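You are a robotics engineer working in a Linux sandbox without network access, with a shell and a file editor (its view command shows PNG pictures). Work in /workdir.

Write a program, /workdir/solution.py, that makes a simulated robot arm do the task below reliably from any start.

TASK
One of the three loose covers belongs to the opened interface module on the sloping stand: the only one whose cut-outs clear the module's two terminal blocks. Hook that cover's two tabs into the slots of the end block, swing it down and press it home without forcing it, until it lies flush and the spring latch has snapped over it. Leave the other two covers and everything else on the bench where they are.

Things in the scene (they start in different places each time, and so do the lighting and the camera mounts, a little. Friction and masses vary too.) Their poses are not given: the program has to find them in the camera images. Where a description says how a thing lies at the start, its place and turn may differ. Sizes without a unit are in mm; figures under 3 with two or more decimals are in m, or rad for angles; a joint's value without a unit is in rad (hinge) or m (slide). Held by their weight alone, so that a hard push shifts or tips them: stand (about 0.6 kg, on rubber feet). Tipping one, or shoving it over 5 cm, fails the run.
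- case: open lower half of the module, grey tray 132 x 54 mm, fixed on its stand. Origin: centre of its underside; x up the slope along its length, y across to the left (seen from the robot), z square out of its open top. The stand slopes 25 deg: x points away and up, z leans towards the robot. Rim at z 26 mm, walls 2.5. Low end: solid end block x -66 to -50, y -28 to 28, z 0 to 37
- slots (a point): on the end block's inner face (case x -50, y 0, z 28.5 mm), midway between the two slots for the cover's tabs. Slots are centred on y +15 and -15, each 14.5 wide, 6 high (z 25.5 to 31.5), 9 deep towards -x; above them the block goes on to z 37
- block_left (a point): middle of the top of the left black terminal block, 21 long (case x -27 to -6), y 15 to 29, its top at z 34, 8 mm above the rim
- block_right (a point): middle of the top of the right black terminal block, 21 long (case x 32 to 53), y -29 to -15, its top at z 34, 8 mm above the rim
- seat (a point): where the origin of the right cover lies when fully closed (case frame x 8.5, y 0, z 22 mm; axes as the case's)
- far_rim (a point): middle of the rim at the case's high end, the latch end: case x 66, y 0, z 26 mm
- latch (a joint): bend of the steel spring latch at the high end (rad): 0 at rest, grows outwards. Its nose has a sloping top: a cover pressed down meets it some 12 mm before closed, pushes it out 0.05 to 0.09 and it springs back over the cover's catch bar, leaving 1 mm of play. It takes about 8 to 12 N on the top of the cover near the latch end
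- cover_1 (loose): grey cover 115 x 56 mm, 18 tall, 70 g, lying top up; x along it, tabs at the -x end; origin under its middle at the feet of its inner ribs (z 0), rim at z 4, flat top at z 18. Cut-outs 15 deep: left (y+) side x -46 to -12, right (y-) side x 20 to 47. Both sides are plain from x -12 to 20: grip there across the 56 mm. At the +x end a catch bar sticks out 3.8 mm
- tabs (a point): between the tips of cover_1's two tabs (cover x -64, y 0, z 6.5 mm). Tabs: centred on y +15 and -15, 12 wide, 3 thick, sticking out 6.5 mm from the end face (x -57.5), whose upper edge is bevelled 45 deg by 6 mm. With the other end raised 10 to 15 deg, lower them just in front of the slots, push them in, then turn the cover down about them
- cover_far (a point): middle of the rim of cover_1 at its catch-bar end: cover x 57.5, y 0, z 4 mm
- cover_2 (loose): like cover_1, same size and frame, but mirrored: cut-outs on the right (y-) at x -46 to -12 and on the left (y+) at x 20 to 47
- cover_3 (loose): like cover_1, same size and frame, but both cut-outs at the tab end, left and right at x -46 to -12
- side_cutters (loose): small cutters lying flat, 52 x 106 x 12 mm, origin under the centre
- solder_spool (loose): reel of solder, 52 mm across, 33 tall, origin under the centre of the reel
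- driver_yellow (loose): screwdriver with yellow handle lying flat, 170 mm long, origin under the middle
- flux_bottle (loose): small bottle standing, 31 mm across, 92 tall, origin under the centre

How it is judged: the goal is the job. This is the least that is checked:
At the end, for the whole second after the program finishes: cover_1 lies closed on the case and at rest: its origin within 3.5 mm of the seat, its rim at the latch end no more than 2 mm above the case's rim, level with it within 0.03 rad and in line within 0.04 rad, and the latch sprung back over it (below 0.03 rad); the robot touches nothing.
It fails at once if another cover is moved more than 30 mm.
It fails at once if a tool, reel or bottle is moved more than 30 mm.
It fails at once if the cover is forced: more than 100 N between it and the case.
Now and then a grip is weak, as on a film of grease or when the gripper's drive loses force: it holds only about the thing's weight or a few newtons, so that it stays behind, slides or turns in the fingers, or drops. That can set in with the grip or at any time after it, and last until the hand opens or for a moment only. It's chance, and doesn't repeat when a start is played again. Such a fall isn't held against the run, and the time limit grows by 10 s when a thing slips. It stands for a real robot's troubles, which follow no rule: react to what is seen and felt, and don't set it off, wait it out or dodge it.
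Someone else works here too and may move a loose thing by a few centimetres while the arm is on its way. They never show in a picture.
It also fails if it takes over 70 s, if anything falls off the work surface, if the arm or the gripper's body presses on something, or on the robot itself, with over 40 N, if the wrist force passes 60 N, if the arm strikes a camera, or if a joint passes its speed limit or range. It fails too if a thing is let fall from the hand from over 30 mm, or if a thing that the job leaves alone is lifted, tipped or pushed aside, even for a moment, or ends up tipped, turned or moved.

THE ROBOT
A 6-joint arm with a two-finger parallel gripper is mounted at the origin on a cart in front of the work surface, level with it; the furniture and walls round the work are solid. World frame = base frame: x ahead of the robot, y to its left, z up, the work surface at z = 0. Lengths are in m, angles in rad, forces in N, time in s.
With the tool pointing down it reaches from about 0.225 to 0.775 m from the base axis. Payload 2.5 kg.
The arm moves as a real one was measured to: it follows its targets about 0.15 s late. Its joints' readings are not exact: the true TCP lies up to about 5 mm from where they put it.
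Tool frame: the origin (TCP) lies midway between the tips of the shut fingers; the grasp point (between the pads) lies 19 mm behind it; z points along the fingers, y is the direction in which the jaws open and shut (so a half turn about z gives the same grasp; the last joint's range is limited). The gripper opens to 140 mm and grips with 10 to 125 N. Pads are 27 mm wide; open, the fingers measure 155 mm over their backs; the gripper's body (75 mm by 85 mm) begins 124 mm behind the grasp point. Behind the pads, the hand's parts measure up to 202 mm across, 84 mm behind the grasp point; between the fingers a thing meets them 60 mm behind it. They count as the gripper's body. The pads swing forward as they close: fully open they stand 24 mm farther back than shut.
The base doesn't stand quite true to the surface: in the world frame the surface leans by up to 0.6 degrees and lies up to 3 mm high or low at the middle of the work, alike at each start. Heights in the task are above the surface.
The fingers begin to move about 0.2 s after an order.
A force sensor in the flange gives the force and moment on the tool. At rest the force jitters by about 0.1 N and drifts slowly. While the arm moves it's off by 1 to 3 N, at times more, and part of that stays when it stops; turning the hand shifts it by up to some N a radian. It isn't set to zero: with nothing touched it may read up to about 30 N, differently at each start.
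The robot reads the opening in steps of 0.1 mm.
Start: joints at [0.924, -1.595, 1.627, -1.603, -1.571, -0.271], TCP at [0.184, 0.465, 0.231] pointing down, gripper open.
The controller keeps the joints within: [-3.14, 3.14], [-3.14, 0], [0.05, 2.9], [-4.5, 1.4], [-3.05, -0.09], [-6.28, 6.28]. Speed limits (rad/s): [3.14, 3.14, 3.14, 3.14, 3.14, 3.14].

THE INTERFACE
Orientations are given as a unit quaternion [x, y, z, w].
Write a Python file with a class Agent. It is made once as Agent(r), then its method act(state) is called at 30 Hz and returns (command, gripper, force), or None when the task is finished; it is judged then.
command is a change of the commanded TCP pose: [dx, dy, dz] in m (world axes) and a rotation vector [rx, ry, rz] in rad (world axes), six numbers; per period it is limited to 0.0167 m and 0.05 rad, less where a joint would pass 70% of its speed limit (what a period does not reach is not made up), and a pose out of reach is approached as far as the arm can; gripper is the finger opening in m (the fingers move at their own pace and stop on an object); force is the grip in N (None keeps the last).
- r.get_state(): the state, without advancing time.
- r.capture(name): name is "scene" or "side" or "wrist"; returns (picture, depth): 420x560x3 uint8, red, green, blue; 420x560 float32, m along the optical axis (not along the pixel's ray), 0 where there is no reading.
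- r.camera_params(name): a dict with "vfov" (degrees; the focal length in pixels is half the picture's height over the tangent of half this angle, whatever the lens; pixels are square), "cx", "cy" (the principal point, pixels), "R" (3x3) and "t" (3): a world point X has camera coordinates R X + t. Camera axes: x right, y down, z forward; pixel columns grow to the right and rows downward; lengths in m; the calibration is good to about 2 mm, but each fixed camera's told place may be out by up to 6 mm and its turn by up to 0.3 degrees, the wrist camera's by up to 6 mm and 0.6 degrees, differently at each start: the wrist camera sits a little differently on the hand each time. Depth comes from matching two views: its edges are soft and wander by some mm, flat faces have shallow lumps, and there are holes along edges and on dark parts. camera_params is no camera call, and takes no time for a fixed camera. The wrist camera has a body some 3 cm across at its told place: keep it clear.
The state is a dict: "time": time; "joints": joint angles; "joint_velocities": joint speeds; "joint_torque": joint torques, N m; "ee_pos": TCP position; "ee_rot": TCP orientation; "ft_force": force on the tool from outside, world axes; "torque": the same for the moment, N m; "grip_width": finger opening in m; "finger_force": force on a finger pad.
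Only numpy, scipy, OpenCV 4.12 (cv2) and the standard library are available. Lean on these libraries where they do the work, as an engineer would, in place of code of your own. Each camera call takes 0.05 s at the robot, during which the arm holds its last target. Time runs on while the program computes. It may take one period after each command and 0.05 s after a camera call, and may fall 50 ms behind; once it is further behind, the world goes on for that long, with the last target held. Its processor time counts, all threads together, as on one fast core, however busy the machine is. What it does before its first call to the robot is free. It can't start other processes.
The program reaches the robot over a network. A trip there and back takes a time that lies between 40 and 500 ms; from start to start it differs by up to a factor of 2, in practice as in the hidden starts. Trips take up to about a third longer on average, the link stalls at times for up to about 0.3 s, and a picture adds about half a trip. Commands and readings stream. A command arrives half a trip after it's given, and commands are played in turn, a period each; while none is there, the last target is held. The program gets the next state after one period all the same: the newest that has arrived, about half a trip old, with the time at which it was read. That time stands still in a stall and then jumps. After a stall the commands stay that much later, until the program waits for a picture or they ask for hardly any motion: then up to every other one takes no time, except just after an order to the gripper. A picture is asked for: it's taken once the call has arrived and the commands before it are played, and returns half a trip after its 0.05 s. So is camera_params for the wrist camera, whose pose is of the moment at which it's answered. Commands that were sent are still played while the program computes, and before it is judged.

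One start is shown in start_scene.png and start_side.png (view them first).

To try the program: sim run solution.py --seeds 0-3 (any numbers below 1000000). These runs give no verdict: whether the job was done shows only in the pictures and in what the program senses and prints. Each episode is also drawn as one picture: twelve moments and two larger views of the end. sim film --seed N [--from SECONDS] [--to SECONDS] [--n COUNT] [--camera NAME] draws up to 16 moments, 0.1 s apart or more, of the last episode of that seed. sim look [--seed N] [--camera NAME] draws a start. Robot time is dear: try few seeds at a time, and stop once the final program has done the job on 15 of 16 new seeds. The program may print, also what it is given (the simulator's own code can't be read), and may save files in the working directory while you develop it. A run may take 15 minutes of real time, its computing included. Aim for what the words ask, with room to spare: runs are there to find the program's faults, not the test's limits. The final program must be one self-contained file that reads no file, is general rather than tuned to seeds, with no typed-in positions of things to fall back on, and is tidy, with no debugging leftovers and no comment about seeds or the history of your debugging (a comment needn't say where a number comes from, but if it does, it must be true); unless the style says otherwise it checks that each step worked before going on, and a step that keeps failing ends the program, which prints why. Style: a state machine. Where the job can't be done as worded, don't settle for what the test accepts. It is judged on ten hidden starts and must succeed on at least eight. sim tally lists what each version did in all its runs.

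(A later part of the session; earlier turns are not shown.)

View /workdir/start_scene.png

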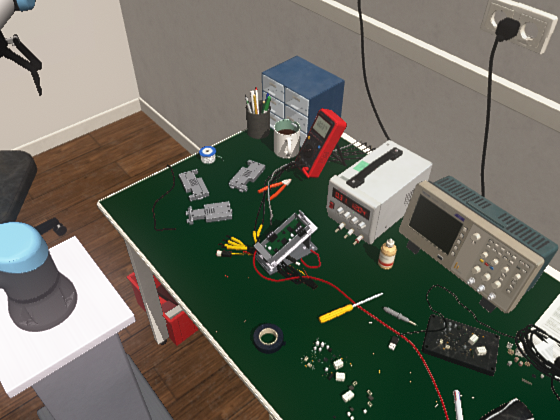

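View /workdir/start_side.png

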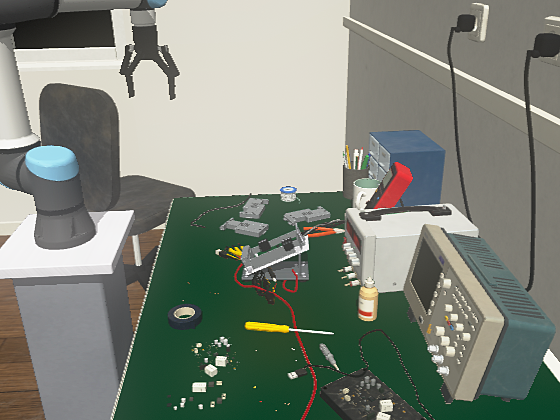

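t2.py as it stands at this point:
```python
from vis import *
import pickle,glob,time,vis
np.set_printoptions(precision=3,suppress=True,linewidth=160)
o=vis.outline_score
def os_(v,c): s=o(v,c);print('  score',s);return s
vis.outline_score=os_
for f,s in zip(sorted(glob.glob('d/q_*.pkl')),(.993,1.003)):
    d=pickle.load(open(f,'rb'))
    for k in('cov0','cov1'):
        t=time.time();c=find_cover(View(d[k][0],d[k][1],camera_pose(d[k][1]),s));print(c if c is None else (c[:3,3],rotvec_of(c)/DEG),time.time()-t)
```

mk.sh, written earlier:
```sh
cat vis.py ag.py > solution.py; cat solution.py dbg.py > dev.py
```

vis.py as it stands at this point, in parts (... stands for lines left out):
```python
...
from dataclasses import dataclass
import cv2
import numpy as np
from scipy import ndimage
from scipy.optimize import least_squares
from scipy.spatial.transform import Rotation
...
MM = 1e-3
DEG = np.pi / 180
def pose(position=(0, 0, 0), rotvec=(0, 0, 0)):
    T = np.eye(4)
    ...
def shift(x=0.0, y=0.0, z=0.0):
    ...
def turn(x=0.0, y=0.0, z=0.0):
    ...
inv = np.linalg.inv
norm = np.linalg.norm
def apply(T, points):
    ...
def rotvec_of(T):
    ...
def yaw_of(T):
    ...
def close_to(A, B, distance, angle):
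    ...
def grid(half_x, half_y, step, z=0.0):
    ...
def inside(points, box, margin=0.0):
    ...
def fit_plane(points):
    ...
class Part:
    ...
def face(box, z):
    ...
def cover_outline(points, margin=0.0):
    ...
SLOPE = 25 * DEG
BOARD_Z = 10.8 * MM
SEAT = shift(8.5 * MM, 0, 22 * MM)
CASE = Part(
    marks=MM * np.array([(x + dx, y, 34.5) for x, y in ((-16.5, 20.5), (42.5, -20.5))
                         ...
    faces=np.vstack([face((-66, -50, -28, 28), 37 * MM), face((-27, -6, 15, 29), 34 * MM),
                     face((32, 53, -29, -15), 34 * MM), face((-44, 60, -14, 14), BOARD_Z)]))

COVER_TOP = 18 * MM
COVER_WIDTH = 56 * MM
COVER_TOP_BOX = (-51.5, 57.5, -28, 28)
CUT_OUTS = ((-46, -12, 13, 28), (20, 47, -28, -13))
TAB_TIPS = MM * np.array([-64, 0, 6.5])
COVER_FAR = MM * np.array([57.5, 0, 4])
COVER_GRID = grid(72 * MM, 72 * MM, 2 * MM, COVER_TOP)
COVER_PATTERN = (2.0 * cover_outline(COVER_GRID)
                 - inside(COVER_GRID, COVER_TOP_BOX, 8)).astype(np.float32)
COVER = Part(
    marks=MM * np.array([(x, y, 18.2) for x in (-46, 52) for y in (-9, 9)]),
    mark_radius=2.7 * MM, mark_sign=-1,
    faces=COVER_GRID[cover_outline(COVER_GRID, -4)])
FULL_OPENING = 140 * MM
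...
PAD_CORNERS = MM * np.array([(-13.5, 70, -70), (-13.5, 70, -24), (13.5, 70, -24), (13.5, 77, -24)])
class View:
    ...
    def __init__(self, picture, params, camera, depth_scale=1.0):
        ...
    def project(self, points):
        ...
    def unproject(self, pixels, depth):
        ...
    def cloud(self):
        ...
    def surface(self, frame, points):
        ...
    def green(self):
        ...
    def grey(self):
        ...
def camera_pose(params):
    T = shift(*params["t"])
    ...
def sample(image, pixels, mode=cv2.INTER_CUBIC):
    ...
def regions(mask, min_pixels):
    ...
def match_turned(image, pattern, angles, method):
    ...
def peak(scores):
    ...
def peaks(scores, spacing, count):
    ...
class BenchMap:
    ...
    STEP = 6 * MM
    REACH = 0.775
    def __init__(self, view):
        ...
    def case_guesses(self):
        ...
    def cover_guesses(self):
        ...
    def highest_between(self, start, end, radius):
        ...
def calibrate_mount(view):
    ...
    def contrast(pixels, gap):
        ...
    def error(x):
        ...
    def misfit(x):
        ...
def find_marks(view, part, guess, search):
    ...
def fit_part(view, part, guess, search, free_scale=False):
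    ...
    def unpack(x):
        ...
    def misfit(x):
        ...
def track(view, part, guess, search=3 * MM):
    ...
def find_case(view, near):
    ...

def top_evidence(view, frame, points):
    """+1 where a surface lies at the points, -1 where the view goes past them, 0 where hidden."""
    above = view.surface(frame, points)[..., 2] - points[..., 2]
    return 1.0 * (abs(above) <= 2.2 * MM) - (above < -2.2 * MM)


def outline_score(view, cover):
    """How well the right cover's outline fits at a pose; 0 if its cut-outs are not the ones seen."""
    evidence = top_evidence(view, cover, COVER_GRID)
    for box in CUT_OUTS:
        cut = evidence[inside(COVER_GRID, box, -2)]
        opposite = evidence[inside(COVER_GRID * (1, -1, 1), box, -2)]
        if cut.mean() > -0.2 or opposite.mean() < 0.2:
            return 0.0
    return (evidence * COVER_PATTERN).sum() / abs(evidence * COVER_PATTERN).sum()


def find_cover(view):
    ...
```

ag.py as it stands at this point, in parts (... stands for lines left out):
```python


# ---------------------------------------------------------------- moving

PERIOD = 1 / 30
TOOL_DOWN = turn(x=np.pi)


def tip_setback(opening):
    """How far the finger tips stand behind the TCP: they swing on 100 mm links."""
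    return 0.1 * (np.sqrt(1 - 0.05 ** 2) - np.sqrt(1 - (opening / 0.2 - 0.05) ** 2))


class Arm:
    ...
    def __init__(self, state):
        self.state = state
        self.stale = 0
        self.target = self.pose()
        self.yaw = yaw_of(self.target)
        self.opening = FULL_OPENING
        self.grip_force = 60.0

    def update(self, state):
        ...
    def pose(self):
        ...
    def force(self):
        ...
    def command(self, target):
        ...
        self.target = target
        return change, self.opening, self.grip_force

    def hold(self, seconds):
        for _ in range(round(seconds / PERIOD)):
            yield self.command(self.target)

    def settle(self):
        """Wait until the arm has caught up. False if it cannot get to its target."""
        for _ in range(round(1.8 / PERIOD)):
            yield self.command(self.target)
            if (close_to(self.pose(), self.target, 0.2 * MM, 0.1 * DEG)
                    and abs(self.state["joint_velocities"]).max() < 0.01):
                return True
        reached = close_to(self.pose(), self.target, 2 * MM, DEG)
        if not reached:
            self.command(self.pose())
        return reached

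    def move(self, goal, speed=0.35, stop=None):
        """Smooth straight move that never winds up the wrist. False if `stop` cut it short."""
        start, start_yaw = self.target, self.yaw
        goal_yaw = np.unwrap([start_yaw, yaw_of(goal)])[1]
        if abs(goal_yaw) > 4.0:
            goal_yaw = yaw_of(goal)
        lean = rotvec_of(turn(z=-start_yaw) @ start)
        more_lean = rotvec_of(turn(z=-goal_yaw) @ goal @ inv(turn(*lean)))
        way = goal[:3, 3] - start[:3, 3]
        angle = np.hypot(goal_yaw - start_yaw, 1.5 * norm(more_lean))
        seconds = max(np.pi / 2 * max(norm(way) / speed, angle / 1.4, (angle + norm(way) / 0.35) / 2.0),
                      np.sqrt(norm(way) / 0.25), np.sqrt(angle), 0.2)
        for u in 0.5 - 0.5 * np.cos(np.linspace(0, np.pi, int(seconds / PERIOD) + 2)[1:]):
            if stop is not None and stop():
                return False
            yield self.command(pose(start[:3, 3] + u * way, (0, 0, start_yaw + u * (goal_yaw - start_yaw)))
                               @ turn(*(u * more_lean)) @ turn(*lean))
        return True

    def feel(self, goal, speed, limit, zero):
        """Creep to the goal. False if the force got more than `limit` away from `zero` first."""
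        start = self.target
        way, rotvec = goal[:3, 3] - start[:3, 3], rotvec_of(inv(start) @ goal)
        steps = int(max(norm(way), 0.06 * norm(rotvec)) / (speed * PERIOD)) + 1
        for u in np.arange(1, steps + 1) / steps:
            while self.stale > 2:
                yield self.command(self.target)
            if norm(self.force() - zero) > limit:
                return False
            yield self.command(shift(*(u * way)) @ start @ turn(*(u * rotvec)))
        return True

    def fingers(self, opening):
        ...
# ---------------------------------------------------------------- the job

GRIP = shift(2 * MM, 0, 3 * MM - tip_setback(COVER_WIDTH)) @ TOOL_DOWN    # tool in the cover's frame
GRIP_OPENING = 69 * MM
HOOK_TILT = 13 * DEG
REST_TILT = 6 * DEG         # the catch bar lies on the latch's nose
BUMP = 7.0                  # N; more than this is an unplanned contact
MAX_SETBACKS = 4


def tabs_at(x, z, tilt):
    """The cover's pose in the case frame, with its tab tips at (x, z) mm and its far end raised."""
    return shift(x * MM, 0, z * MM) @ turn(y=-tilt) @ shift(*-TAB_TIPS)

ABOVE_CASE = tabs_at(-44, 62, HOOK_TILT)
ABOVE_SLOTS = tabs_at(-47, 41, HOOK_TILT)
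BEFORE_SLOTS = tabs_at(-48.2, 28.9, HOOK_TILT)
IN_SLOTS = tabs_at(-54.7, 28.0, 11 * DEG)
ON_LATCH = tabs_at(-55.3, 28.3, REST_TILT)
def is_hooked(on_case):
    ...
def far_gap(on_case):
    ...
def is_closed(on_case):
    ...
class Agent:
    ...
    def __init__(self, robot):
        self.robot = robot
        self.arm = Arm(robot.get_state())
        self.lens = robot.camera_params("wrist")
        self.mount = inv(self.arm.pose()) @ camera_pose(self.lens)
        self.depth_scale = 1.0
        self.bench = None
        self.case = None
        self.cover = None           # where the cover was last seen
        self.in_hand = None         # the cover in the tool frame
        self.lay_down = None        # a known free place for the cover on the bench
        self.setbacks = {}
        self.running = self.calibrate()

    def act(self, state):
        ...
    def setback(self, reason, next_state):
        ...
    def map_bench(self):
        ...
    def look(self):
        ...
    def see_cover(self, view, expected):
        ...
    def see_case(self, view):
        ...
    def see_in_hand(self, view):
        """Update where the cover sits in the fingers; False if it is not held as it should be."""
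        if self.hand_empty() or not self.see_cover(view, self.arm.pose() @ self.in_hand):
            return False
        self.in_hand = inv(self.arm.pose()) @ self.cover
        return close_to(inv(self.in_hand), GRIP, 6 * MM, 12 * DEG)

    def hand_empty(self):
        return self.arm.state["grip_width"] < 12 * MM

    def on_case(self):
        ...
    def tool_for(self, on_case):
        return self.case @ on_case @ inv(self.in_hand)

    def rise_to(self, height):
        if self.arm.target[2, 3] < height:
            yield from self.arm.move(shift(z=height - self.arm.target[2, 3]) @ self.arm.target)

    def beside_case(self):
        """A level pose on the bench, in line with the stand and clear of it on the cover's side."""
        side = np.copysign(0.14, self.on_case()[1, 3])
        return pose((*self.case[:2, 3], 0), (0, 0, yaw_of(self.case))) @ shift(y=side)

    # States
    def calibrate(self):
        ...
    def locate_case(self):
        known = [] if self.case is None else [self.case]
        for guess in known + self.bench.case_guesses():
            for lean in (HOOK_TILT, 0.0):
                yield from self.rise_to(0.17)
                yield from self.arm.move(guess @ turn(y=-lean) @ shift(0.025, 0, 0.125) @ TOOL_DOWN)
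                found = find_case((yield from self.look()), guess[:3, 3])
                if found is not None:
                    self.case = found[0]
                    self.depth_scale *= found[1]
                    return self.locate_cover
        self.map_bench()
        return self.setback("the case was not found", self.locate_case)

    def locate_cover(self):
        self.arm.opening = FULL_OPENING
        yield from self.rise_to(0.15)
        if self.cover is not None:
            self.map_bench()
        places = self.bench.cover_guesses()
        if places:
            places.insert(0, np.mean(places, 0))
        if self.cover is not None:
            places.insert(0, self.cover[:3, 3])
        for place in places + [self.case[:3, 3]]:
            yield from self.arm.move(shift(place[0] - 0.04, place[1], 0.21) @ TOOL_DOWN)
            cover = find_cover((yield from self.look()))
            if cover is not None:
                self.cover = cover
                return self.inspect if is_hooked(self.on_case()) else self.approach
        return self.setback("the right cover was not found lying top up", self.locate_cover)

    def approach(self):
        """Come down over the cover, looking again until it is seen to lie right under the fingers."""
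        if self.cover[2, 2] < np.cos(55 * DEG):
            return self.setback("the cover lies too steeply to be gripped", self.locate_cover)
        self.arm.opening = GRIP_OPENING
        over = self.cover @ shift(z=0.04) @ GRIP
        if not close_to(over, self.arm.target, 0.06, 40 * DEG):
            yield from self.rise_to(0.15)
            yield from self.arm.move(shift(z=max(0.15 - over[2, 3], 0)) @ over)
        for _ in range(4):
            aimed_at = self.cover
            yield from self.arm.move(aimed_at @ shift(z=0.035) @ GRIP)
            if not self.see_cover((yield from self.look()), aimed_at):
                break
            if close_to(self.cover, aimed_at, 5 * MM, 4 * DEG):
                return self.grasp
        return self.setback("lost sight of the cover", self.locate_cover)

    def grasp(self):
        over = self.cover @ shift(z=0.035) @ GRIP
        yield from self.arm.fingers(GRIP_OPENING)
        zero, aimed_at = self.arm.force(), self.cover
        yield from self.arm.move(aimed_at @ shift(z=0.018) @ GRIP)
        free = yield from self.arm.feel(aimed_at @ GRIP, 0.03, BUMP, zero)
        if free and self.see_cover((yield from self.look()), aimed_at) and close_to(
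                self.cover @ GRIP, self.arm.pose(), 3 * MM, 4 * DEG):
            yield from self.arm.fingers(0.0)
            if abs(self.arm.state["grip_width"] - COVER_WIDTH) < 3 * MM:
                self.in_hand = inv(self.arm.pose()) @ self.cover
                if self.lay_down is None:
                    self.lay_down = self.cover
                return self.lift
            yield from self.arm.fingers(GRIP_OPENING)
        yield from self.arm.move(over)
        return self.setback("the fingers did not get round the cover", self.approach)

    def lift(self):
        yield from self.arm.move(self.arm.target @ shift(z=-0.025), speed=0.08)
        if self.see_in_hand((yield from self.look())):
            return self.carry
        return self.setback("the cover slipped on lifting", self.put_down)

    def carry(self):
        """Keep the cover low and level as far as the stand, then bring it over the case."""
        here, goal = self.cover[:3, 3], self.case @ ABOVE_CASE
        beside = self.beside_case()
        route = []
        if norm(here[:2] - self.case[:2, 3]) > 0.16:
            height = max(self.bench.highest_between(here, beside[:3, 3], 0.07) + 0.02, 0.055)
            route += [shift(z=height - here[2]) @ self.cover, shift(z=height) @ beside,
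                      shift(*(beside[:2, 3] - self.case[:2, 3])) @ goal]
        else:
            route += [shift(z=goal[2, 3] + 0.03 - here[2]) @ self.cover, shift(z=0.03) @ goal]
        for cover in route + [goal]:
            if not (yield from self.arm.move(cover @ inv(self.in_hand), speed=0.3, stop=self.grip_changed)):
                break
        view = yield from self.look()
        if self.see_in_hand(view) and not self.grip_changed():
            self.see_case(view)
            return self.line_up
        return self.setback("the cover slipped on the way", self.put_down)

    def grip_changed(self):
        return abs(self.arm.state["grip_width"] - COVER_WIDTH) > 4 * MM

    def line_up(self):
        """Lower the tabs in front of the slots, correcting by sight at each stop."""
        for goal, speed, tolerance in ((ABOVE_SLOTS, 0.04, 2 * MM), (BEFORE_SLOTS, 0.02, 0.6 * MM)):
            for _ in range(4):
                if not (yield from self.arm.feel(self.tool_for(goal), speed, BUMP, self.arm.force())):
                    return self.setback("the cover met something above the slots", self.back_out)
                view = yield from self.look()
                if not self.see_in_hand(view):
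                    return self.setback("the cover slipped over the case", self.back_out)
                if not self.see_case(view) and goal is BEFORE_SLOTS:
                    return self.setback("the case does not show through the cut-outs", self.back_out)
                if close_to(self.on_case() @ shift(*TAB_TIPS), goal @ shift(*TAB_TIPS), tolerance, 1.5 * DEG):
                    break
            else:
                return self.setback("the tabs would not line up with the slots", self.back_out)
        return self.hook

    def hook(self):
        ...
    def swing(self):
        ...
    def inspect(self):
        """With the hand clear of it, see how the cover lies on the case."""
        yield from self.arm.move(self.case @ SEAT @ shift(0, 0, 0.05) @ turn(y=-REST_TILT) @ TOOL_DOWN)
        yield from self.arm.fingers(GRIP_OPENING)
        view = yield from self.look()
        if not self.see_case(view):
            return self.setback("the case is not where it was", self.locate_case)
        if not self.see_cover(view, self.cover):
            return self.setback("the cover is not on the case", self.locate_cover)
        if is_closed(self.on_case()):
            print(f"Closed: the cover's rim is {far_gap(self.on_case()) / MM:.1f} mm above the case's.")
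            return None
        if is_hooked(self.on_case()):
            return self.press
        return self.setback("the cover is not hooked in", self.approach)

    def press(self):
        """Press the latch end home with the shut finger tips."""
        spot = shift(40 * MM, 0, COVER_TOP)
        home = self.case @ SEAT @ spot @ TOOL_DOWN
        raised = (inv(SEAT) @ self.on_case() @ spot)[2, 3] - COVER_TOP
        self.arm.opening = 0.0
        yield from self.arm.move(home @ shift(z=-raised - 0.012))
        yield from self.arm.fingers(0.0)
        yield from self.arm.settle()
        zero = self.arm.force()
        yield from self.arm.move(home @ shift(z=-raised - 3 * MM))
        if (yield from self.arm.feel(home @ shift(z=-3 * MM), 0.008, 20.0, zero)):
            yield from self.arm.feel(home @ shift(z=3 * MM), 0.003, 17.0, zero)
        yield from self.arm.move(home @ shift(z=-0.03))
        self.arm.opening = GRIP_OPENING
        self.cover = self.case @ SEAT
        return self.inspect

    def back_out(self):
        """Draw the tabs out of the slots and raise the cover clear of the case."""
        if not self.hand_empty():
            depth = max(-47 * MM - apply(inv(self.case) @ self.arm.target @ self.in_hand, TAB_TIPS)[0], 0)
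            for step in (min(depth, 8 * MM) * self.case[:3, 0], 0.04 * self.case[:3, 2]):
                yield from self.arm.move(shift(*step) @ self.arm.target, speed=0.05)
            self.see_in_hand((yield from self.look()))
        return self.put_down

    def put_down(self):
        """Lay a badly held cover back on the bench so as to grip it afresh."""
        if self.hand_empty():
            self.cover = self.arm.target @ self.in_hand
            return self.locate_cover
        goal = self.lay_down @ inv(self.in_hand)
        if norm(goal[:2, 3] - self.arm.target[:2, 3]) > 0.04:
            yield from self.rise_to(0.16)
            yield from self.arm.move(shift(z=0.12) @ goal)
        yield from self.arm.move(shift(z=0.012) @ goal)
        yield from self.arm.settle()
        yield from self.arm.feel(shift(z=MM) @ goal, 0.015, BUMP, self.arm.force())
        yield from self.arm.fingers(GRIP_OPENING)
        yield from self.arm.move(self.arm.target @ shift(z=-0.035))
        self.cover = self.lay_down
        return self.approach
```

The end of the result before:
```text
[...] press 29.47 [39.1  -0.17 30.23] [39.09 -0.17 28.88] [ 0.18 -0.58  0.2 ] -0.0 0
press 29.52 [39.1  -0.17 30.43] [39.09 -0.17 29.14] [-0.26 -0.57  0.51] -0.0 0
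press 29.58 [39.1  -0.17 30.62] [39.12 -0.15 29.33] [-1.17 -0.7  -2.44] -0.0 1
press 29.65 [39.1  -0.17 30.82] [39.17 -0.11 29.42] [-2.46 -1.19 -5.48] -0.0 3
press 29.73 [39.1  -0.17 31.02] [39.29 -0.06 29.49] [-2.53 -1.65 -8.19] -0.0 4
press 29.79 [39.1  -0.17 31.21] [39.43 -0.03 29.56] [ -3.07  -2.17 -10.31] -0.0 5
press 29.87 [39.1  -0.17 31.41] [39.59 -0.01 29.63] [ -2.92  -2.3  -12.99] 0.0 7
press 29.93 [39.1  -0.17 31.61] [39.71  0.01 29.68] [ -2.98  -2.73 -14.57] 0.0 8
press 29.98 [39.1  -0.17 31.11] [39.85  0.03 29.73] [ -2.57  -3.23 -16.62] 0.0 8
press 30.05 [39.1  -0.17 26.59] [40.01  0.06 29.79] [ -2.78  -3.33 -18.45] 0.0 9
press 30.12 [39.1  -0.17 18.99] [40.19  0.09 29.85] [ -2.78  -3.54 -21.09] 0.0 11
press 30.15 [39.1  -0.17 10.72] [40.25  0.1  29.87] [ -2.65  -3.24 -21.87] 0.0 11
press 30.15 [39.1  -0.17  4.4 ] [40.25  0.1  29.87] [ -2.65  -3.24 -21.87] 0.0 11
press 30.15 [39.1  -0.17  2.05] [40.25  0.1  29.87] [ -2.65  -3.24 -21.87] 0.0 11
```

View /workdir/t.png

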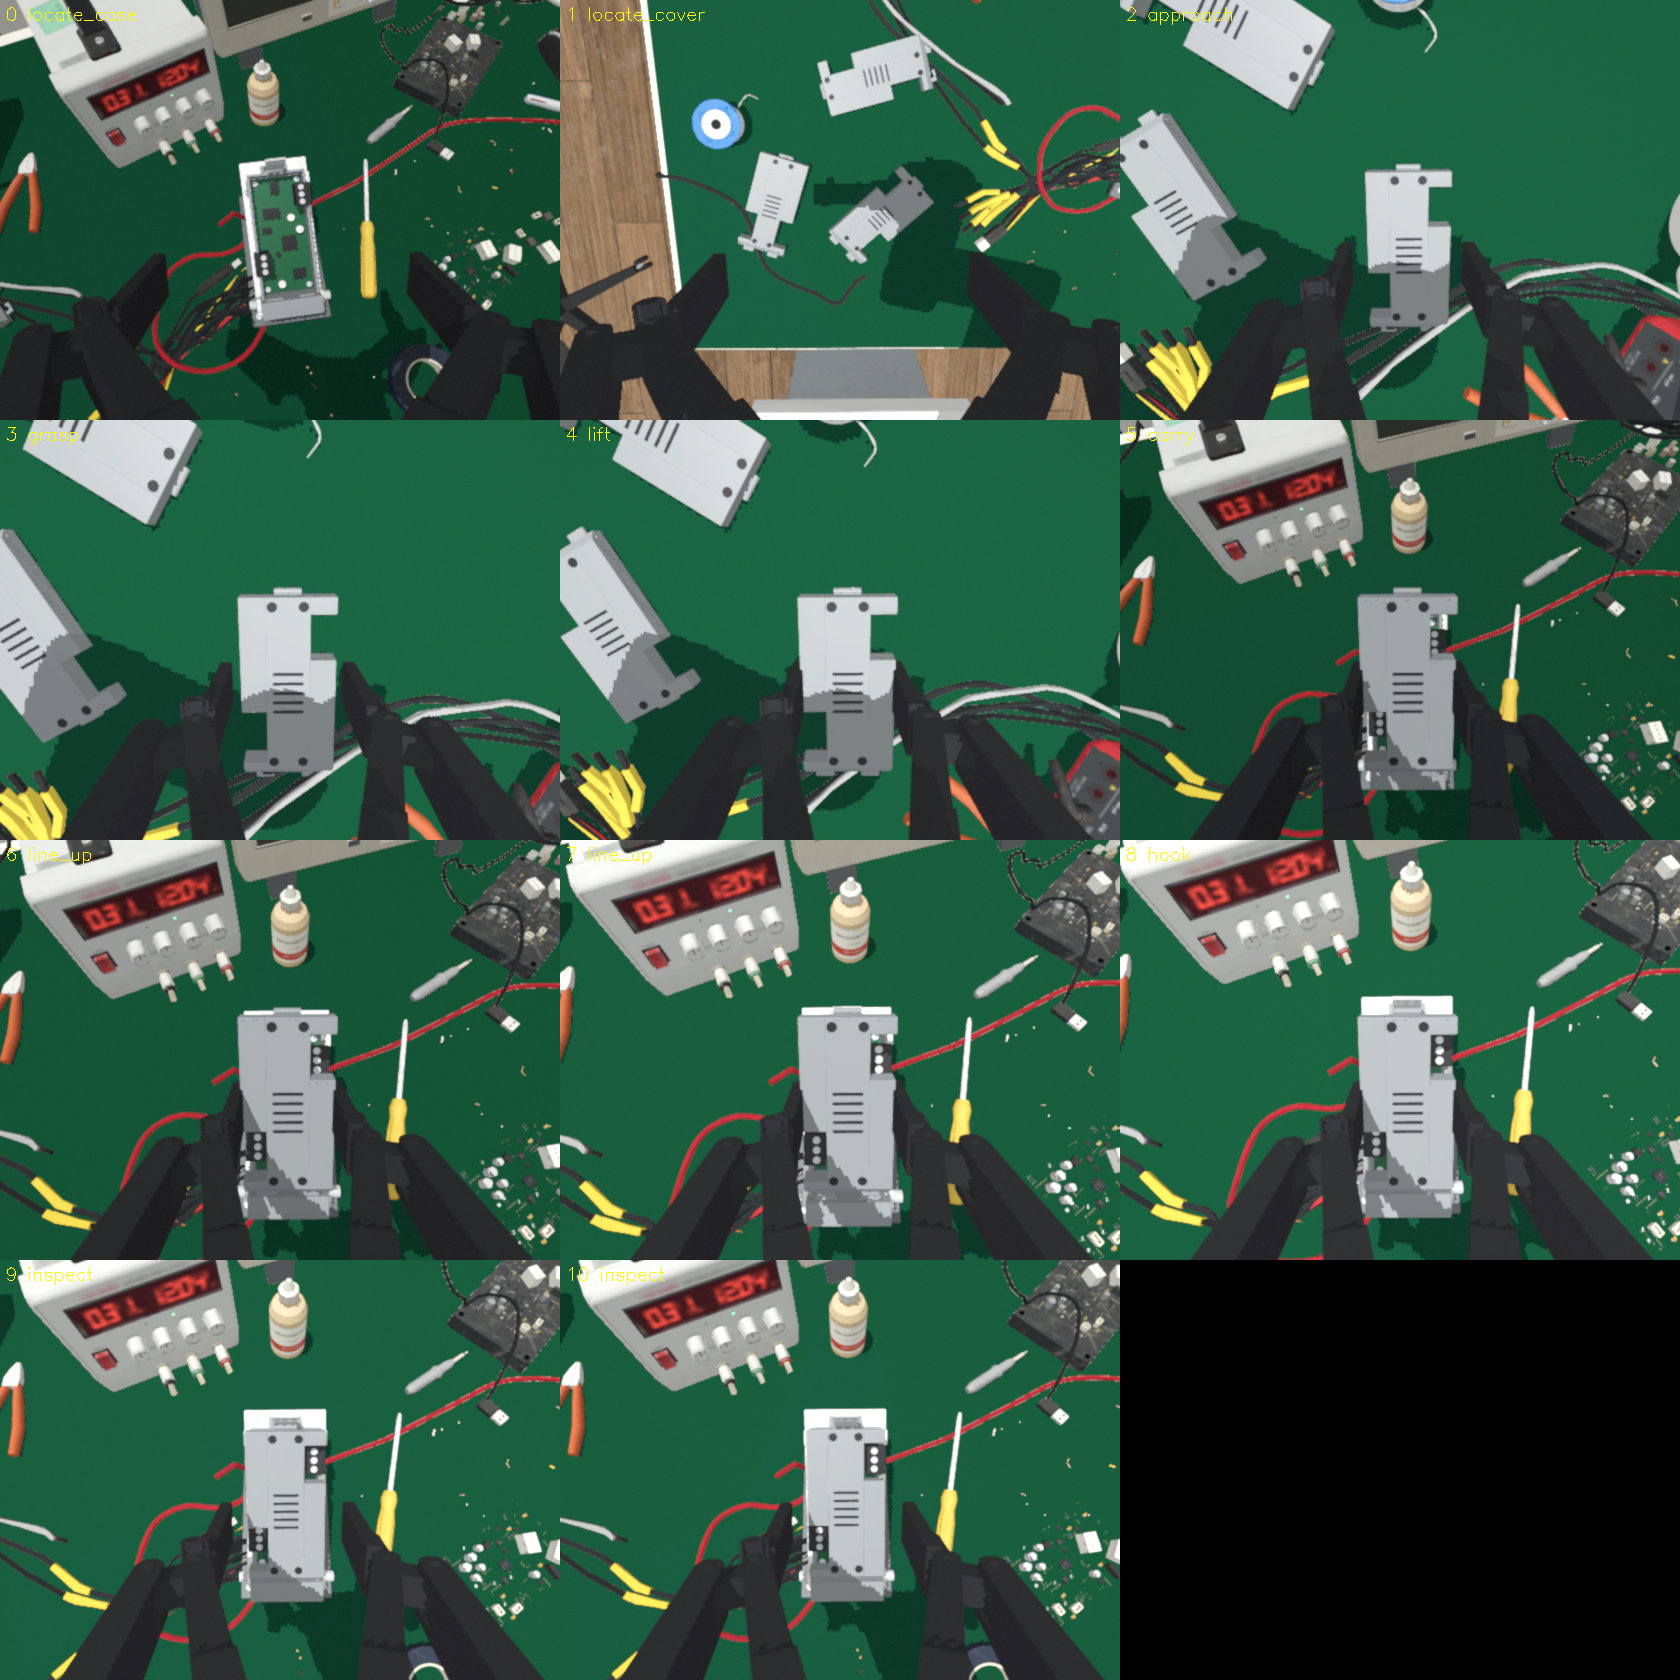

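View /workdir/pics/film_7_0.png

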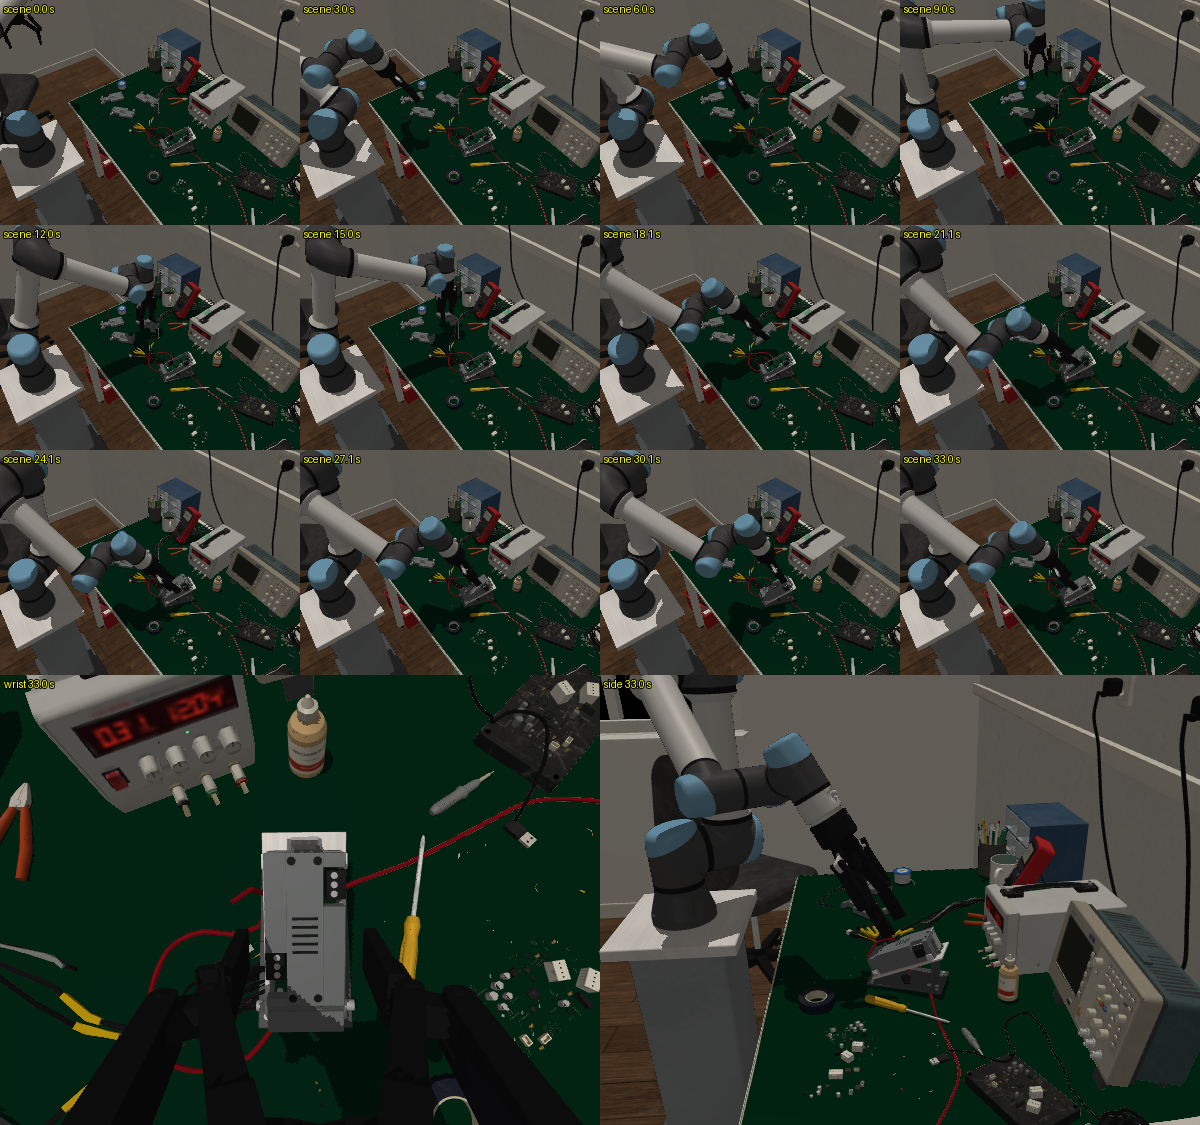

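```bash
cd /workdir; python3 - <<'E'
def rep(s,a,b):
    assert s.count(a)==1,a
    return s.replace(a,b)
def between(s,a,b,new):
    i=s.index(a);j=s.index(b,i) if b else len(s)
    return s[:i]+new+s[j:]
s=open('vis.py').read()
s=rep(s,'''def outline_score(view, cover):
    """How well the right cover's outline fits at a pose; 0 if its cut-outs are not the ones seen."""
''','''def line_darkness(view, cover, x):
    """How much darker the cover's top is along the cross line at x than on both sides of it."""
    lines = sample(view.red, view.project(apply(cover @ shift(x), grid(3 * MM, 6 * MM, 3 * MM, COVER_TOP))))
    return np.median(1 - lines[:, 1] / lines[:, ::2].min(1).clip(1))


def outline_score(view, cover):
    """How well the right cover fits at a pose; 0 if it is another cover or lies end for end."""
    if line_darkness(view, cover, FIRST_VENT) < line_darkness(view, cover, FIRST_VENT_REVERSED):
        return 0.0
''')
s=rep(s,"TAB_TIPS =","""FIRST_VENT = -12 * MM           # x of the vent slit nearest the tabs
FIRST_VENT_REVERSED = 18 * MM   # where it shows if the screws are matched end for end
TAB_TIPS =""")
open('vis.py','w').write(s)
s=open('ag.py').read()
s=between(s,"    def settle(","    def move(",'''    def settle(self):
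        """Wait until the arm has caught up; if it never does, take its pose as the target."""
        resting = 0
        for _ in range(round(1.8 / PERIOD)):
            yield self.command(self.target)
            still = abs(self.state["joint_velocities"]).max() < 0.01
            resting = resting + (self.stale == 0) if still else 0
            play = 10 if resting > 12 else 1    # a light touch deflects the arm a little
            if still and close_to(self.pose(), self.target, play * 0.2 * MM, play * 0.1 * DEG):
                return
        self.target = self.pose()

''')
s=between(s,"    def hold(","    def settle(","")
s=rep(s,'''"""Creep to the goal. False if the force got more than `limit` away from `zero` first."""''','''"""Creep to the goal, but ease off and return False if the force gets `limit` from `zero`."""''')
s=rep(s,'''> limit:
                return False''','''> limit:
                yield self.command(self.pose())
                return False''')
s=rep(s,'''close_to(inv(self.in_hand), GRIP, 6 * MM, 12 * DEG)

    def hand_empty(self):
        return self.arm.state["grip_width"] < 12 * MM
''','''self.across_cover() and close_to(inv(self.in_hand), shift(MM, 0, 3 * MM) @ GRIP, 7 * MM, 12 * DEG)

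    def hand_empty(self):
        return self.arm.state["grip_width"] < 12 * MM

    def across_cover(self):
        """Whether the fingers span the cover's full width, less what the pads give."""
        return -7 * MM < self.arm.state["grip_width"] - COVER_WIDTH < 3 * MM

    def squeezing(self):
        return self.arm.state["finger_force"] > self.arm.grip_force / 2
''')
s=rep(s,'''        return self.case @ on_case @ inv(self.in_hand)
''','''        """The target that takes the held cover to a pose on the case, from an arm at rest."""
        return self.case @ on_case @ inv(self.arm.pose() @ self.in_hand) @ self.arm.target

    def resume(self):
        """The state that takes up the job from where the loose cover lies."""
        return self.inspect if is_hooked(self.on_case()) else self.approach
''')
s=rep(s,"                return self.inspect if is_hooked(self.on_case()) else self.approach","                return self.resume()")
s=rep(s,'''            for lean in (HOOK_TILT, 0.0):
                yield from self.rise_to(0.17)
                yield from self.arm.move(guess @ turn(y=-lean) @ shift(0.025, 0, 0.125) @ TOOL_DOWN)
''','''            for roll in (0.0, 10 * DEG):
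                yield from self.rise_to(0.15)
                yield from self.arm.move(guess @ turn(x=roll) @ shift(0.02, 0, 0.12) @ TOOL_DOWN)
''')
s=between(s,"    def grasp(","    def line_up(",'''    def grasp(self):
        aimed_at = self.cover
        self.arm.grip_force = FIRM_GRIP
        yield from self.arm.fingers(GRIP_OPENING)
        zero = self.arm.force()
        yield from self.arm.move(aimed_at @ shift(z=0.022) @ GRIP)
        if not (yield from self.arm.feel(aimed_at @ GRIP, 0.012 if self.by_stand() else 0.025, BUMP, zero)):
            yield from self.arm.move(self.arm.target @ shift(z=-2 * MM))
        if (self.see_cover((yield from self.look()), aimed_at)
                and close_to(self.cover @ shift(z=3 * MM) @ GRIP, self.arm.pose(), 5.5 * MM, 4 * DEG)):
            yield from self.arm.fingers(0.0)
            if self.across_cover() and self.squeezing():
                self.in_hand = inv(self.arm.pose()) @ self.cover
                if self.lay_down is None:
                    self.lay_down = self.cover
                return self.lift
            yield from self.arm.fingers(GRIP_OPENING)
        yield from self.arm.move(aimed_at @ shift(z=0.035) @ GRIP)
        return self.setback("no firm grip on the cover", self.approach)

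    def lift(self):
        gripped = self.in_hand
        if close_to(self.on_case(), SEAT, 15 * MM, 15 * DEG) and apply(self.on_case(), TAB_TIPS)[2] < 33 * MM:
            yield from self.arm.feel(self.tool_for(BEFORE_SLOTS), 0.015, 2 * BUMP, self.arm.force())
        yield from self.arm.move(self.arm.target @ shift(z=-0.025), speed=0.08)
        held = self.see_in_hand((yield from self.look()))
        if held and self.squeezing() and (self.by_stand() or close_to(self.in_hand, gripped, 3 * MM, 3 * DEG)):
            return self.carry
        return self.setback("the cover slipped on lifting", self.put_down)

    def carry(self):
        """Keep the cover low and level as far as the stand, then bring it over the case."""
        here, goal = self.cover[:3, 3], self.case @ ABOVE_CASE
        clear = goal[2, 3] + 0.03
        if close_to(self.cover, goal, 0.035, 20 * DEG):
            route = []
        elif self.by_stand():
            route = [shift(z=clear - here[2]) @ self.cover, shift(z=0.03) @ goal]
        else:
            beside = self.beside_case()
            low = max(self.bench.highest_between(here, beside[:3, 3], 0.07) + 0.02, 0.055)
            route = [shift(z=low - here[2]) @ self.cover, shift(z=low) @ beside, shift(z=clear) @ beside]
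        for cover in route + [goal]:
            arrived = yield from self.arm.move(cover @ inv(self.in_hand), speed=0.25,
                                               stop=lambda: not self.across_cover())
            if not arrived:
                break
        view = yield from self.look()
        if self.see_in_hand(view) and arrived:
            self.see_case(view)
            return self.line_up
        return self.setback("the cover slipped on the way", self.put_down)

''')
s=rep(s,"    def beside_case(",'''    def by_stand(self):
        return norm(self.cover[:2, 3] - self.case[:2, 3]) < 0.13

    def beside_case(''')
s=rep(s,'''        if is_hooked(self.on_case()):
            return self.press
        return self.setback("the cover is not hooked in", self.approach)
''','''        if not is_hooked(self.on_case()):
            return self.setback("the cover is not hooked in", self.approach)
        return self.setback("the cover did not latch", self.press) if self.presses else self.press
''')
s=rep(s,'''0.008, 20.0, zero)):
            yield from self.arm.feel(home @ shift(z=3 * MM), 0.003, 17.0, zero)
''','''0.008, limit + 3, zero)):
            yield from self.arm.feel(home @ shift(z=4 * MM), 0.003, limit, zero)
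''')
s=rep(s,'''        spot = shift(40''','''        limit = PRESS + 4 * self.presses
        self.presses += 1
        spot = shift(40''')
s=rep(s,"        self.setbacks = {}\n","        self.presses = 0\n        self.setbacks = {}\n")
s=rep(s,"MAX_SETBACKS = 4","PRESS = 16.0                # N; a little more than the latch takes\nMAX_SETBACKS = 4")
s=rep(s,"self.grip_force = 60.0","self.grip_force = FIRM_GRIP")
s=rep(s,"TOOL_DOWN = turn(x=np.pi)\n","TOOL_DOWN = turn(x=np.pi)\nFIRM_GRIP, LIGHT_GRIP = 60.0, 10.0      # N\n")
s=between(s,"    def back_out(",None,'''    def back_out(self):
        """Draw the tabs out of the slots and raise the cover clear of the case."""
        if not self.hand_empty():
            tabs = apply(inv(self.case) @ self.arm.target @ self.in_hand, TAB_TIPS)
            draw = np.clip(-48 * MM - tabs[0], 0, 8 * MM)
            for step in (draw * self.case[:3, 0], 0.04 * self.case[:3, 2]):
                yield from self.arm.move(shift(*step) @ self.arm.target, speed=0.05)
        return self.put_down

    def put_down(self):
        """Lay a badly held cover back on the bench so as to grip it afresh."""
        view = yield from self.look()
        if self.hand_empty():
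            return self.find_dropped
        hanging = 0.065
        goal = self.lay_down @ GRIP
        if self.see_cover(view, self.arm.pose() @ self.in_hand):
            # The hand leans to undo part of the cover's turn; the bench levels the rest.
            self.in_hand = inv(self.arm.pose()) @ self.cover
            twist = rotvec_of(GRIP @ self.in_hand)
            rest = twist * (1 - 15 * DEG / max(norm(twist), 15 * DEG))
            hanging *= np.sin(norm(rest))
            goal = self.lay_down @ turn(*rest) @ inv(self.in_hand)
        if norm(goal[:2, 3] - self.arm.target[:2, 3]) > 0.04:
            height = hanging + 0.03 + self.bench.highest_between(self.arm.target[:3, 3], goal[:3, 3], 0.08)
            yield from self.rise_to(height)
            yield from self.arm.move(shift(z=height) @ goal, stop=self.hand_empty)
        yield from self.arm.move(shift(z=hanging + 0.012) @ goal, stop=self.hand_empty)
        yield from self.arm.settle()
        if self.hand_empty():
            return self.find_dropped
        self.arm.grip_force = LIGHT_GRIP
        yield from self.arm.feel(shift(z=MM) @ goal, 0.02, BUMP, self.arm.force())
        yield from self.arm.fingers(GRIP_OPENING)
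        yield from self.arm.move(self.arm.target @ shift(z=-0.035))
        self.cover = self.lay_down
        return self.approach

    def find_dropped(self):
        """Look for a cover that has left the fingers, first right below them."""
        self.cover = self.arm.target @ self.in_hand
        yield from self.arm.move(self.arm.target @ shift(z=-0.03))
        yield from self.arm.fingers(FULL_OPENING)
        if self.see_cover((yield from self.look()), self.cover):
            return self.resume()
        return self.locate_cover
''')
s=rep(s,"close_to(over, self.arm.target, 0.06, 40 * DEG)","close_to(over, self.arm.target, 0.07, 40 * DEG)")
open('ag.py','w').write(s)
E
sh mk.sh; python3 t2.py; sim run dev.py --seeds 1-4
```

```text
  score 0.8513336248360297
  score 0.0
(array([ 0.47 ,  0.063, -0.   ]), array([  -0.464,    0.097, -142.159])) 0.2663412094116211
  score 0.0
  score 0.8901482127288579
(array([0.47 , 0.064, 0.   ]), array([   0.076,   -0.231, -142.311])) 0.11162853240966797
  score 0.0
  score 0.8294709226060341
(array([ 0.599, -0.008,  0.001]), array([ -0.882,   0.879, 104.565])) 0.16162896156311035
None 0.10485506057739258
seed 1: ran (35.58 s, 0.3 s of it while the program computed)
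  peaks (forces smoothed over 0.04 s; joint_speed as a share of its limit): {'wrist_N': 23.25, 'joint_speed': 0.49}
  printed:
    tag 0.537
    (F 0.0) 0.1 -> locate_case w=140.0 ff=0
    (F 6.1) 4.7 -> locate_cover w=140.0 ff=0
    (F 2.9) 7.2 -> approach w=140.0 ff=0
         cover True hand [ 1.61 -0.84 34.52] [-0.38 -0.61  0.02] [466.92  67.57  -2.59] [   0.26   -0.12 -142.52] 0.89
    (F 9.1) 11.6 -> grasp w=69.0 ff=0
         cover True hand [-0.09  0.01 -0.23] [-0.29 -0.04 -0.01] [466.84  67.52  -2.37] [   0.43   -0.46 -142.51] 0.90
    (F 8.3) 14.5 -> lift w=53.2 ff=60
         cover True hand [-0.08 -0.01  0.36] [-0.18  0.03  0.01] [466.72  67.53  21.99] [   0.29   -0.35 -142.52] 0.90
    (F 9.6) 15.5 -> carry w=53.2 ff=60
         cover True hand [0.07 0.06 0.34] [-0.05 -0.04 -0.01] tabs [-44.23  -0.03  62.02] [ -0.12 -12.92  -0.  ] 0.91
         case True [ 0.93 -0.04 -0.33] [-0.15  0.16  0.05]
    (F 10.5) 21.7 -> line_up w=53.2 ff=60
         cover True hand [0.07 0.03 0.37] [-0.2  -0.09 -0.03] tabs [-47.    -0.01  41.03] [  0.14 -12.95   0.04] 0.92
         case True [0.2  0.4  0.15] [ 0.59 -0.06 -0.26]
         cover True hand [0.06 0.02 0.29] [-0.27 -0.09 -0.05] tabs [-48.21  -0.02  28.97] [  0.07 -13.     0.02] 0.91
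         case True [ 0.08 -0.38  0.13] [-0.54 -0.09  0.19]
    (F 1.3) 24.3 -> hook w=53.2 ff=60
         case True [-0.28 -0.2  -0.15] [-0.14  0.19  0.  ]
         cover True hand [0.06 0.03 0.33] [-0.1  -0.05 -0.01] tabs [-54.49   0.19  27.89] [ -0.02 -11.23  -0.07] 0.91
    (F 1.2) 25.9 -> swing w=53.2 ff=60
    (F 1.5) 28.4 -> inspect w=69.0 ff=0
         case True [-0.26  0.19  0.05] [ 0.29 -0.25  0.11]
         cover True hand [ 2.24 -0.   45.1 ] [-0.1  -1.63 -0.11] tabs [-56.17  -0.01  28.01] [-0.2  -4.12  0.01] 0.87
    (F 2.7) 29.2 -> press w=69.0 ff=0
    (F 25.2) 32.9 -> inspect w=0.0 ff=0
         case True [ 0.57 -0.61 -0.46] [-0.07  0.23  0.15]
         cover True hand [-1.93  0.63 50.  ] [ 0.02 -6.36 -0.18] tabs [-56.46  -0.12  28.47] [0.03 0.13 0.03] 0.87
    Closed: the cover's rim is -0.3 mm above the case's.
    (F 2.8) 33.8 -> None w=69.0 ff=0
seed 2: ran (39.51 s, 1.07 s of it while the program computed)
  peaks (forces smoothed over 0.04 s; joint_speed as a share of its limit): {'wrist_N': 21.48, 'joint_speed': 0.4}; upsets: ['cover_1 was moved 19 mm at 7.2 s']
  printed:
    tag 0.196
    (F 0.0) 0.1 -> locate_case w=140.0 ff=0
    (F 3.9) 4.2 -> locate_cover w=140.0 ff=0
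    (F 4.0) 6.1 -> approach w=140.0 ff=0
         cover False hand [ 0.    0.   35.01] [0. 0. 0.] [587.73  73.52  -3.17] [-0.36  0.13 20.96] 0.00
    8.6 s: lost sight of the cover: trying again
    (F 2.8) 8.4 -> locate_cover w=69.0 ff=0
    (F 3.8) 15.5 -> approach w=140.0 ff=0
         cover True hand [-0.63 -0.73 34.43] [ 0.18  0.27 -0.02] [604.92  65.29  -1.52] [-0.45 -0.08 20.95] 0.88
    (F 3.1) 17.9 -> grasp w=69.0 ff=0
         cover True hand [-0.11 -0.12 -0.06] [ 0.16 -0.02 -0.02] [604.98  65.45  -1.46] [-0.61 -0.09 20.98] 0.88
    (F 4.8) 20.7 -> lift w=53.2 ff=61
         cover True hand [-0.12  0.06  0.43] [ 0.05  0.01 -0.08] [604.91  65.47  22.95] [-0.49 -0.09 21.04] 0.90
    (F 6.5) 21.6 -> carry w=53.2 ff=61
         cover True hand [-0.03  0.04  0.36] [ 0.2  -0.07 -0.02] tabs [-44.24   0.15  62.07] [ -0.14 -12.9   -0.09] 0.91
         case False [0. 0. 0.] [-0. -0. -0.]
    (F 4.0) 26.2 -> line_up w=53.2 ff=61
         cover True hand [-0.03  0.07  0.39] [ 0.31 -0.06 -0.02] tabs [-46.99  -0.03  40.98] [ -0.11 -13.01  -0.01] 0.91
         case True [0.85 1.02 0.2 ] [ 0.39 -0.12 -0.15]
         cover True hand [-0.02  0.05  0.39] [ 0.25 -0.12 -0.02] tabs [-48.23   0.01  28.96] [  0.06 -12.94   0.02] 0.90
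         case True [-0.09  0.09 -0.01] [-0.08  0.19  0.08]
    (F 1.2) 28.6 -> hook w=53.2 ff=61
         case True [-0.25 -0.03 -0.01] [ 0.08  0.14 -0.03]
         cover True hand [-0.03  0.05  0.38] [ 0.25 -0.04 -0.01] tabs [-54.48   0.06  27.8 ] [ -0.07 -11.23   0.03] 0.90
    (F 1.2) 30.1 -> swing w=53.2 ff=61
    (F 1.1) 32.6 -> inspect w=69.0 ff=0
         case True [-0.33 -0.28 -0.25] [ 0.08 -0.05 -0.29]
         cover True hand [ 2.13  0.05 45.36] [ 0.36 -1.56 -0.11] tabs [-56.02  -0.38  27.78] [-0.43 -4.39  0.39] 0.87
    (F 1.6) 33.3 -> press w=69.0 ff=0
    (F 22.3) 36.8 -> inspect w=0.0 ff=0
         case True [ 0.04 -0.17  0.03] [-0.38  0.01  0.27]
         cover True hand [-1.11 -0.25 49.59] [ 0.43 -6.1  -0.32] tabs [-56.45  -0.17  28.33] [-0.06  0.09  0.04] 0.85
    Closed: the cover's rim is -0.4 mm above the case's.
    (F 3.2) 37.8 -> None w=69.0 ff=0
seed 3: ran (41.37 s, 1.18 s of it while the program computed)
  peaks (forces smoothed over 0.04 s; joint_speed as a share of its limit): {'wrist_N': 24.65, 'joint_speed': 0.5}; upsets: ['cover_1 was moved 25 mm at 5.8 s']
  printed:
    tag 2.205
    (F 0.0) 0.1 -> locate_case w=140.0 ff=0
    (F 3.7) 4.5 -> locate_cover w=140.0 ff=0
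    14.6 s: the right cover was not found lying top up: trying again
    (F 3.7) 16.4 -> approach w=140.0 ff=0
         cover True hand [-0.17  1.86 34.26] [ 0.67 -0.07 -0.35] [547.33 115.75  -0.52] [-0.26  0.32 30.6 ] 0.90
    (F 3.0) 18.9 -> grasp w=69.0 ff=0
         cover True hand [-0.12  0.36 -0.13] [0.06 0.12 0.08] [547.62 115.5   -0.38] [-0.28  0.19 30.52] 0.89
    (F 6.3) 21.6 -> lift w=53.1 ff=61
         cover True hand [-0.09  0.61  0.47] [-0.16  0.13 -0.03] [547.76 115.41  23.94] [-0.06  0.25 30.63] 0.90
    (F 8.2) 22.6 -> carry w=53.1 ff=60
         cover True hand [-0.16  0.53  0.37] [-0.18  0.   -0.08] tabs [-44.06   0.07  62.22] [  0.02 -12.86   0.04] 0.91
         case False [-0.  0.  0.] [-0.  0. -0.]
    (F 3.0) 27.2 -> line_up w=53.1 ff=60
         cover True hand [-0.14  0.49  0.38] [-0.35 -0.05 -0.09] tabs [-47.02   0.02  41.04] [  0.17 -12.94   0.03] 0.92
         case True [ 0.73 -0.14 -0.14] [-0.11 -0.04  0.03]
         cover True hand [-0.16  0.54  0.38] [-0.17  0.03 -0.08] tabs [-48.17  -0.02  28.82] [ -0.18 -13.08  -0.02] 0.91
         case True [ 0.09 -0.05  0.09] [ 0.03 -0.01  0.06]
    (F 1.4) 29.9 -> hook w=53.1 ff=60
         case True [-0.22 -0.02 -0.17] [-0.04  0.16 -0.09]
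         cover True hand [-0.13  0.59  0.41] [-0.03 -0.01 -0.09] tabs [-54.57  -0.12  28.02] [ -0.09 -11.12   0.07] 0.89
    (F 1.4) 31.5 -> swing w=53.1 ff=60
    (F 1.4) 33.8 -> inspect w=69.0 ff=0
         case True [-0.17  0.25  0.07] [ 0.35 -0.23  0.01]
         cover True hand [ 1.99 -0.18 45.17] [-0.12 -1.73 -0.03] tabs [-56.09   0.16  28.03] [-0.23 -4.03  0.04] 0.87
    (F 2.8) 34.5 -> press w=69.0 ff=0
    (F 26.2) 38.7 -> inspect w=-0.0 ff=0
         case True [ 0.02 -0.   -0.12] [-0.02  0.06  0.04]
         cover True hand [-1.3  -0.06 49.74] [ 0.17 -6.39  0.08] tabs [-56.49   0.07  28.6 ] [-0.14  0.33 -0.13] 0.84
    Closed: the cover's rim is -0.6 mm above the case's.
    (F 3.5) 39.7 -> None w=69.0 ff=0
seed 4: ran (35.91 s, 0.33 s of it while the program computed)
  peaks (forces smoothed over 0.04 s; joint_speed as a share of its limit): {'wrist_N': 22.88, 'joint_speed': 0.48}
  printed:
    tag 5.741
    (F 0.0) 0.1 -> locate_case w=140.0 ff=0
    (F 5.9) 4.8 -> locate_cover w=140.0 ff=0
    (F 3.2) 7.0 -> approach w=140.0 ff=0
         cover True hand [ 2.02  1.62 34.43] [ 0.13 -0.38 -0.13] [473.14 -88.    -1.75] [ -0.3    0.29 143.06] 0.89
    (F 5.8) 11.5 -> grasp w=69.0 ff=0
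         cover True hand [-0.14  0.17 -0.13] [-0.03 -0.06 -0.01] [473.13 -87.77  -1.61] [ -0.36   0.35 143.07] 0.87
    (F 19.6) 14.4 -> lift w=53.2 ff=60
         cover True hand [-0.13 -0.06  0.42] [-0.16 -0.08  0.04] [472.88 -87.82  22.77] [ -0.32   0.52 143.02] 0.89
    (F 9.5) 15.4 -> carry w=53.2 ff=60
         cover True hand [-0.06  0.04  0.37] [ 0.09 -0.05  0.05] tabs [-44.18  -0.04  61.94] [ -0.24 -13.02  -0.05] 0.89
         case True [ 0.67  0.14 -0.2 ] [ 0.13  0.09 -0.03]
    (F 7.3) 21.6 -> line_up w=53.2 ff=60
         cover True hand [-0.06 -0.04  0.38] [-0.18 -0.05  0.05] tabs [-47.     0.06  40.99] [  0.27 -13.     0.03] 0.91
         case True [-0.03 -0.08 -0.01] [-0.2   0.21  0.13]
         cover True hand [-0.05 -0.06  0.4 ] [-0.25 -0.01  0.05] tabs [-48.2    0.01  28.83] [  0.07 -13.04   0.01] 0.91
         case True [ 0.03 -0.13  0.05] [-0.07 -0.01  0.06]
    (F 1.6) 24.4 -> hook w=53.2 ff=60
         case True [-0.03 -0.1  -0.01] [-0.13 -0.04 -0.04]
         cover True hand [-0.06  0.01  0.4 ] [-0.02 -0.02  0.05] tabs [-54.64  -0.04  28.05] [ -0.1  -10.95   0.  ] 0.91
    (F 1.2) 26.1 -> swing w=53.2 ff=60
    (F 1.5) 28.5 -> inspect w=69.0 ff=0
         case True [-0.48  0.05 -0.04] [ 0.07  0.03 -0.08]
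         cover True hand [ 2.15  0.18 45.12] [-0.16 -1.64  0.12] tabs [-55.99  -0.02  27.82] [ 0.1  -4.39 -0.03] 0.86
    (F 1.5) 29.3 -> press w=69.0 ff=0
    (F 24.5) 33.0 -> inspect w=0.0 ff=0
         case True [ 0.06  0.05 -0.07] [ 0.04 -0.04  0.02]
         cover True hand [-1.1   0.09 49.59] [ 0.11 -6.08  0.03] tabs [-56.45  -0.14  28.45] [-0.15  0.12 -0.06] 0.87
    Closed: the cover's rim is -0.3 mm above the case's.
    (F 2.6) 34.1 -> None w=69.0 ff=0
seed 1 drawn, picture: /workdir/pics/film_11_1.png
seed 2 drawn, picture: /workdir/pics/film_11_2.png
seed 3 drawn, picture: /workdir/pics/film_11_3.png
seed 4 drawn, picture: /workdir/pics/film_11_4.png
4 run
```

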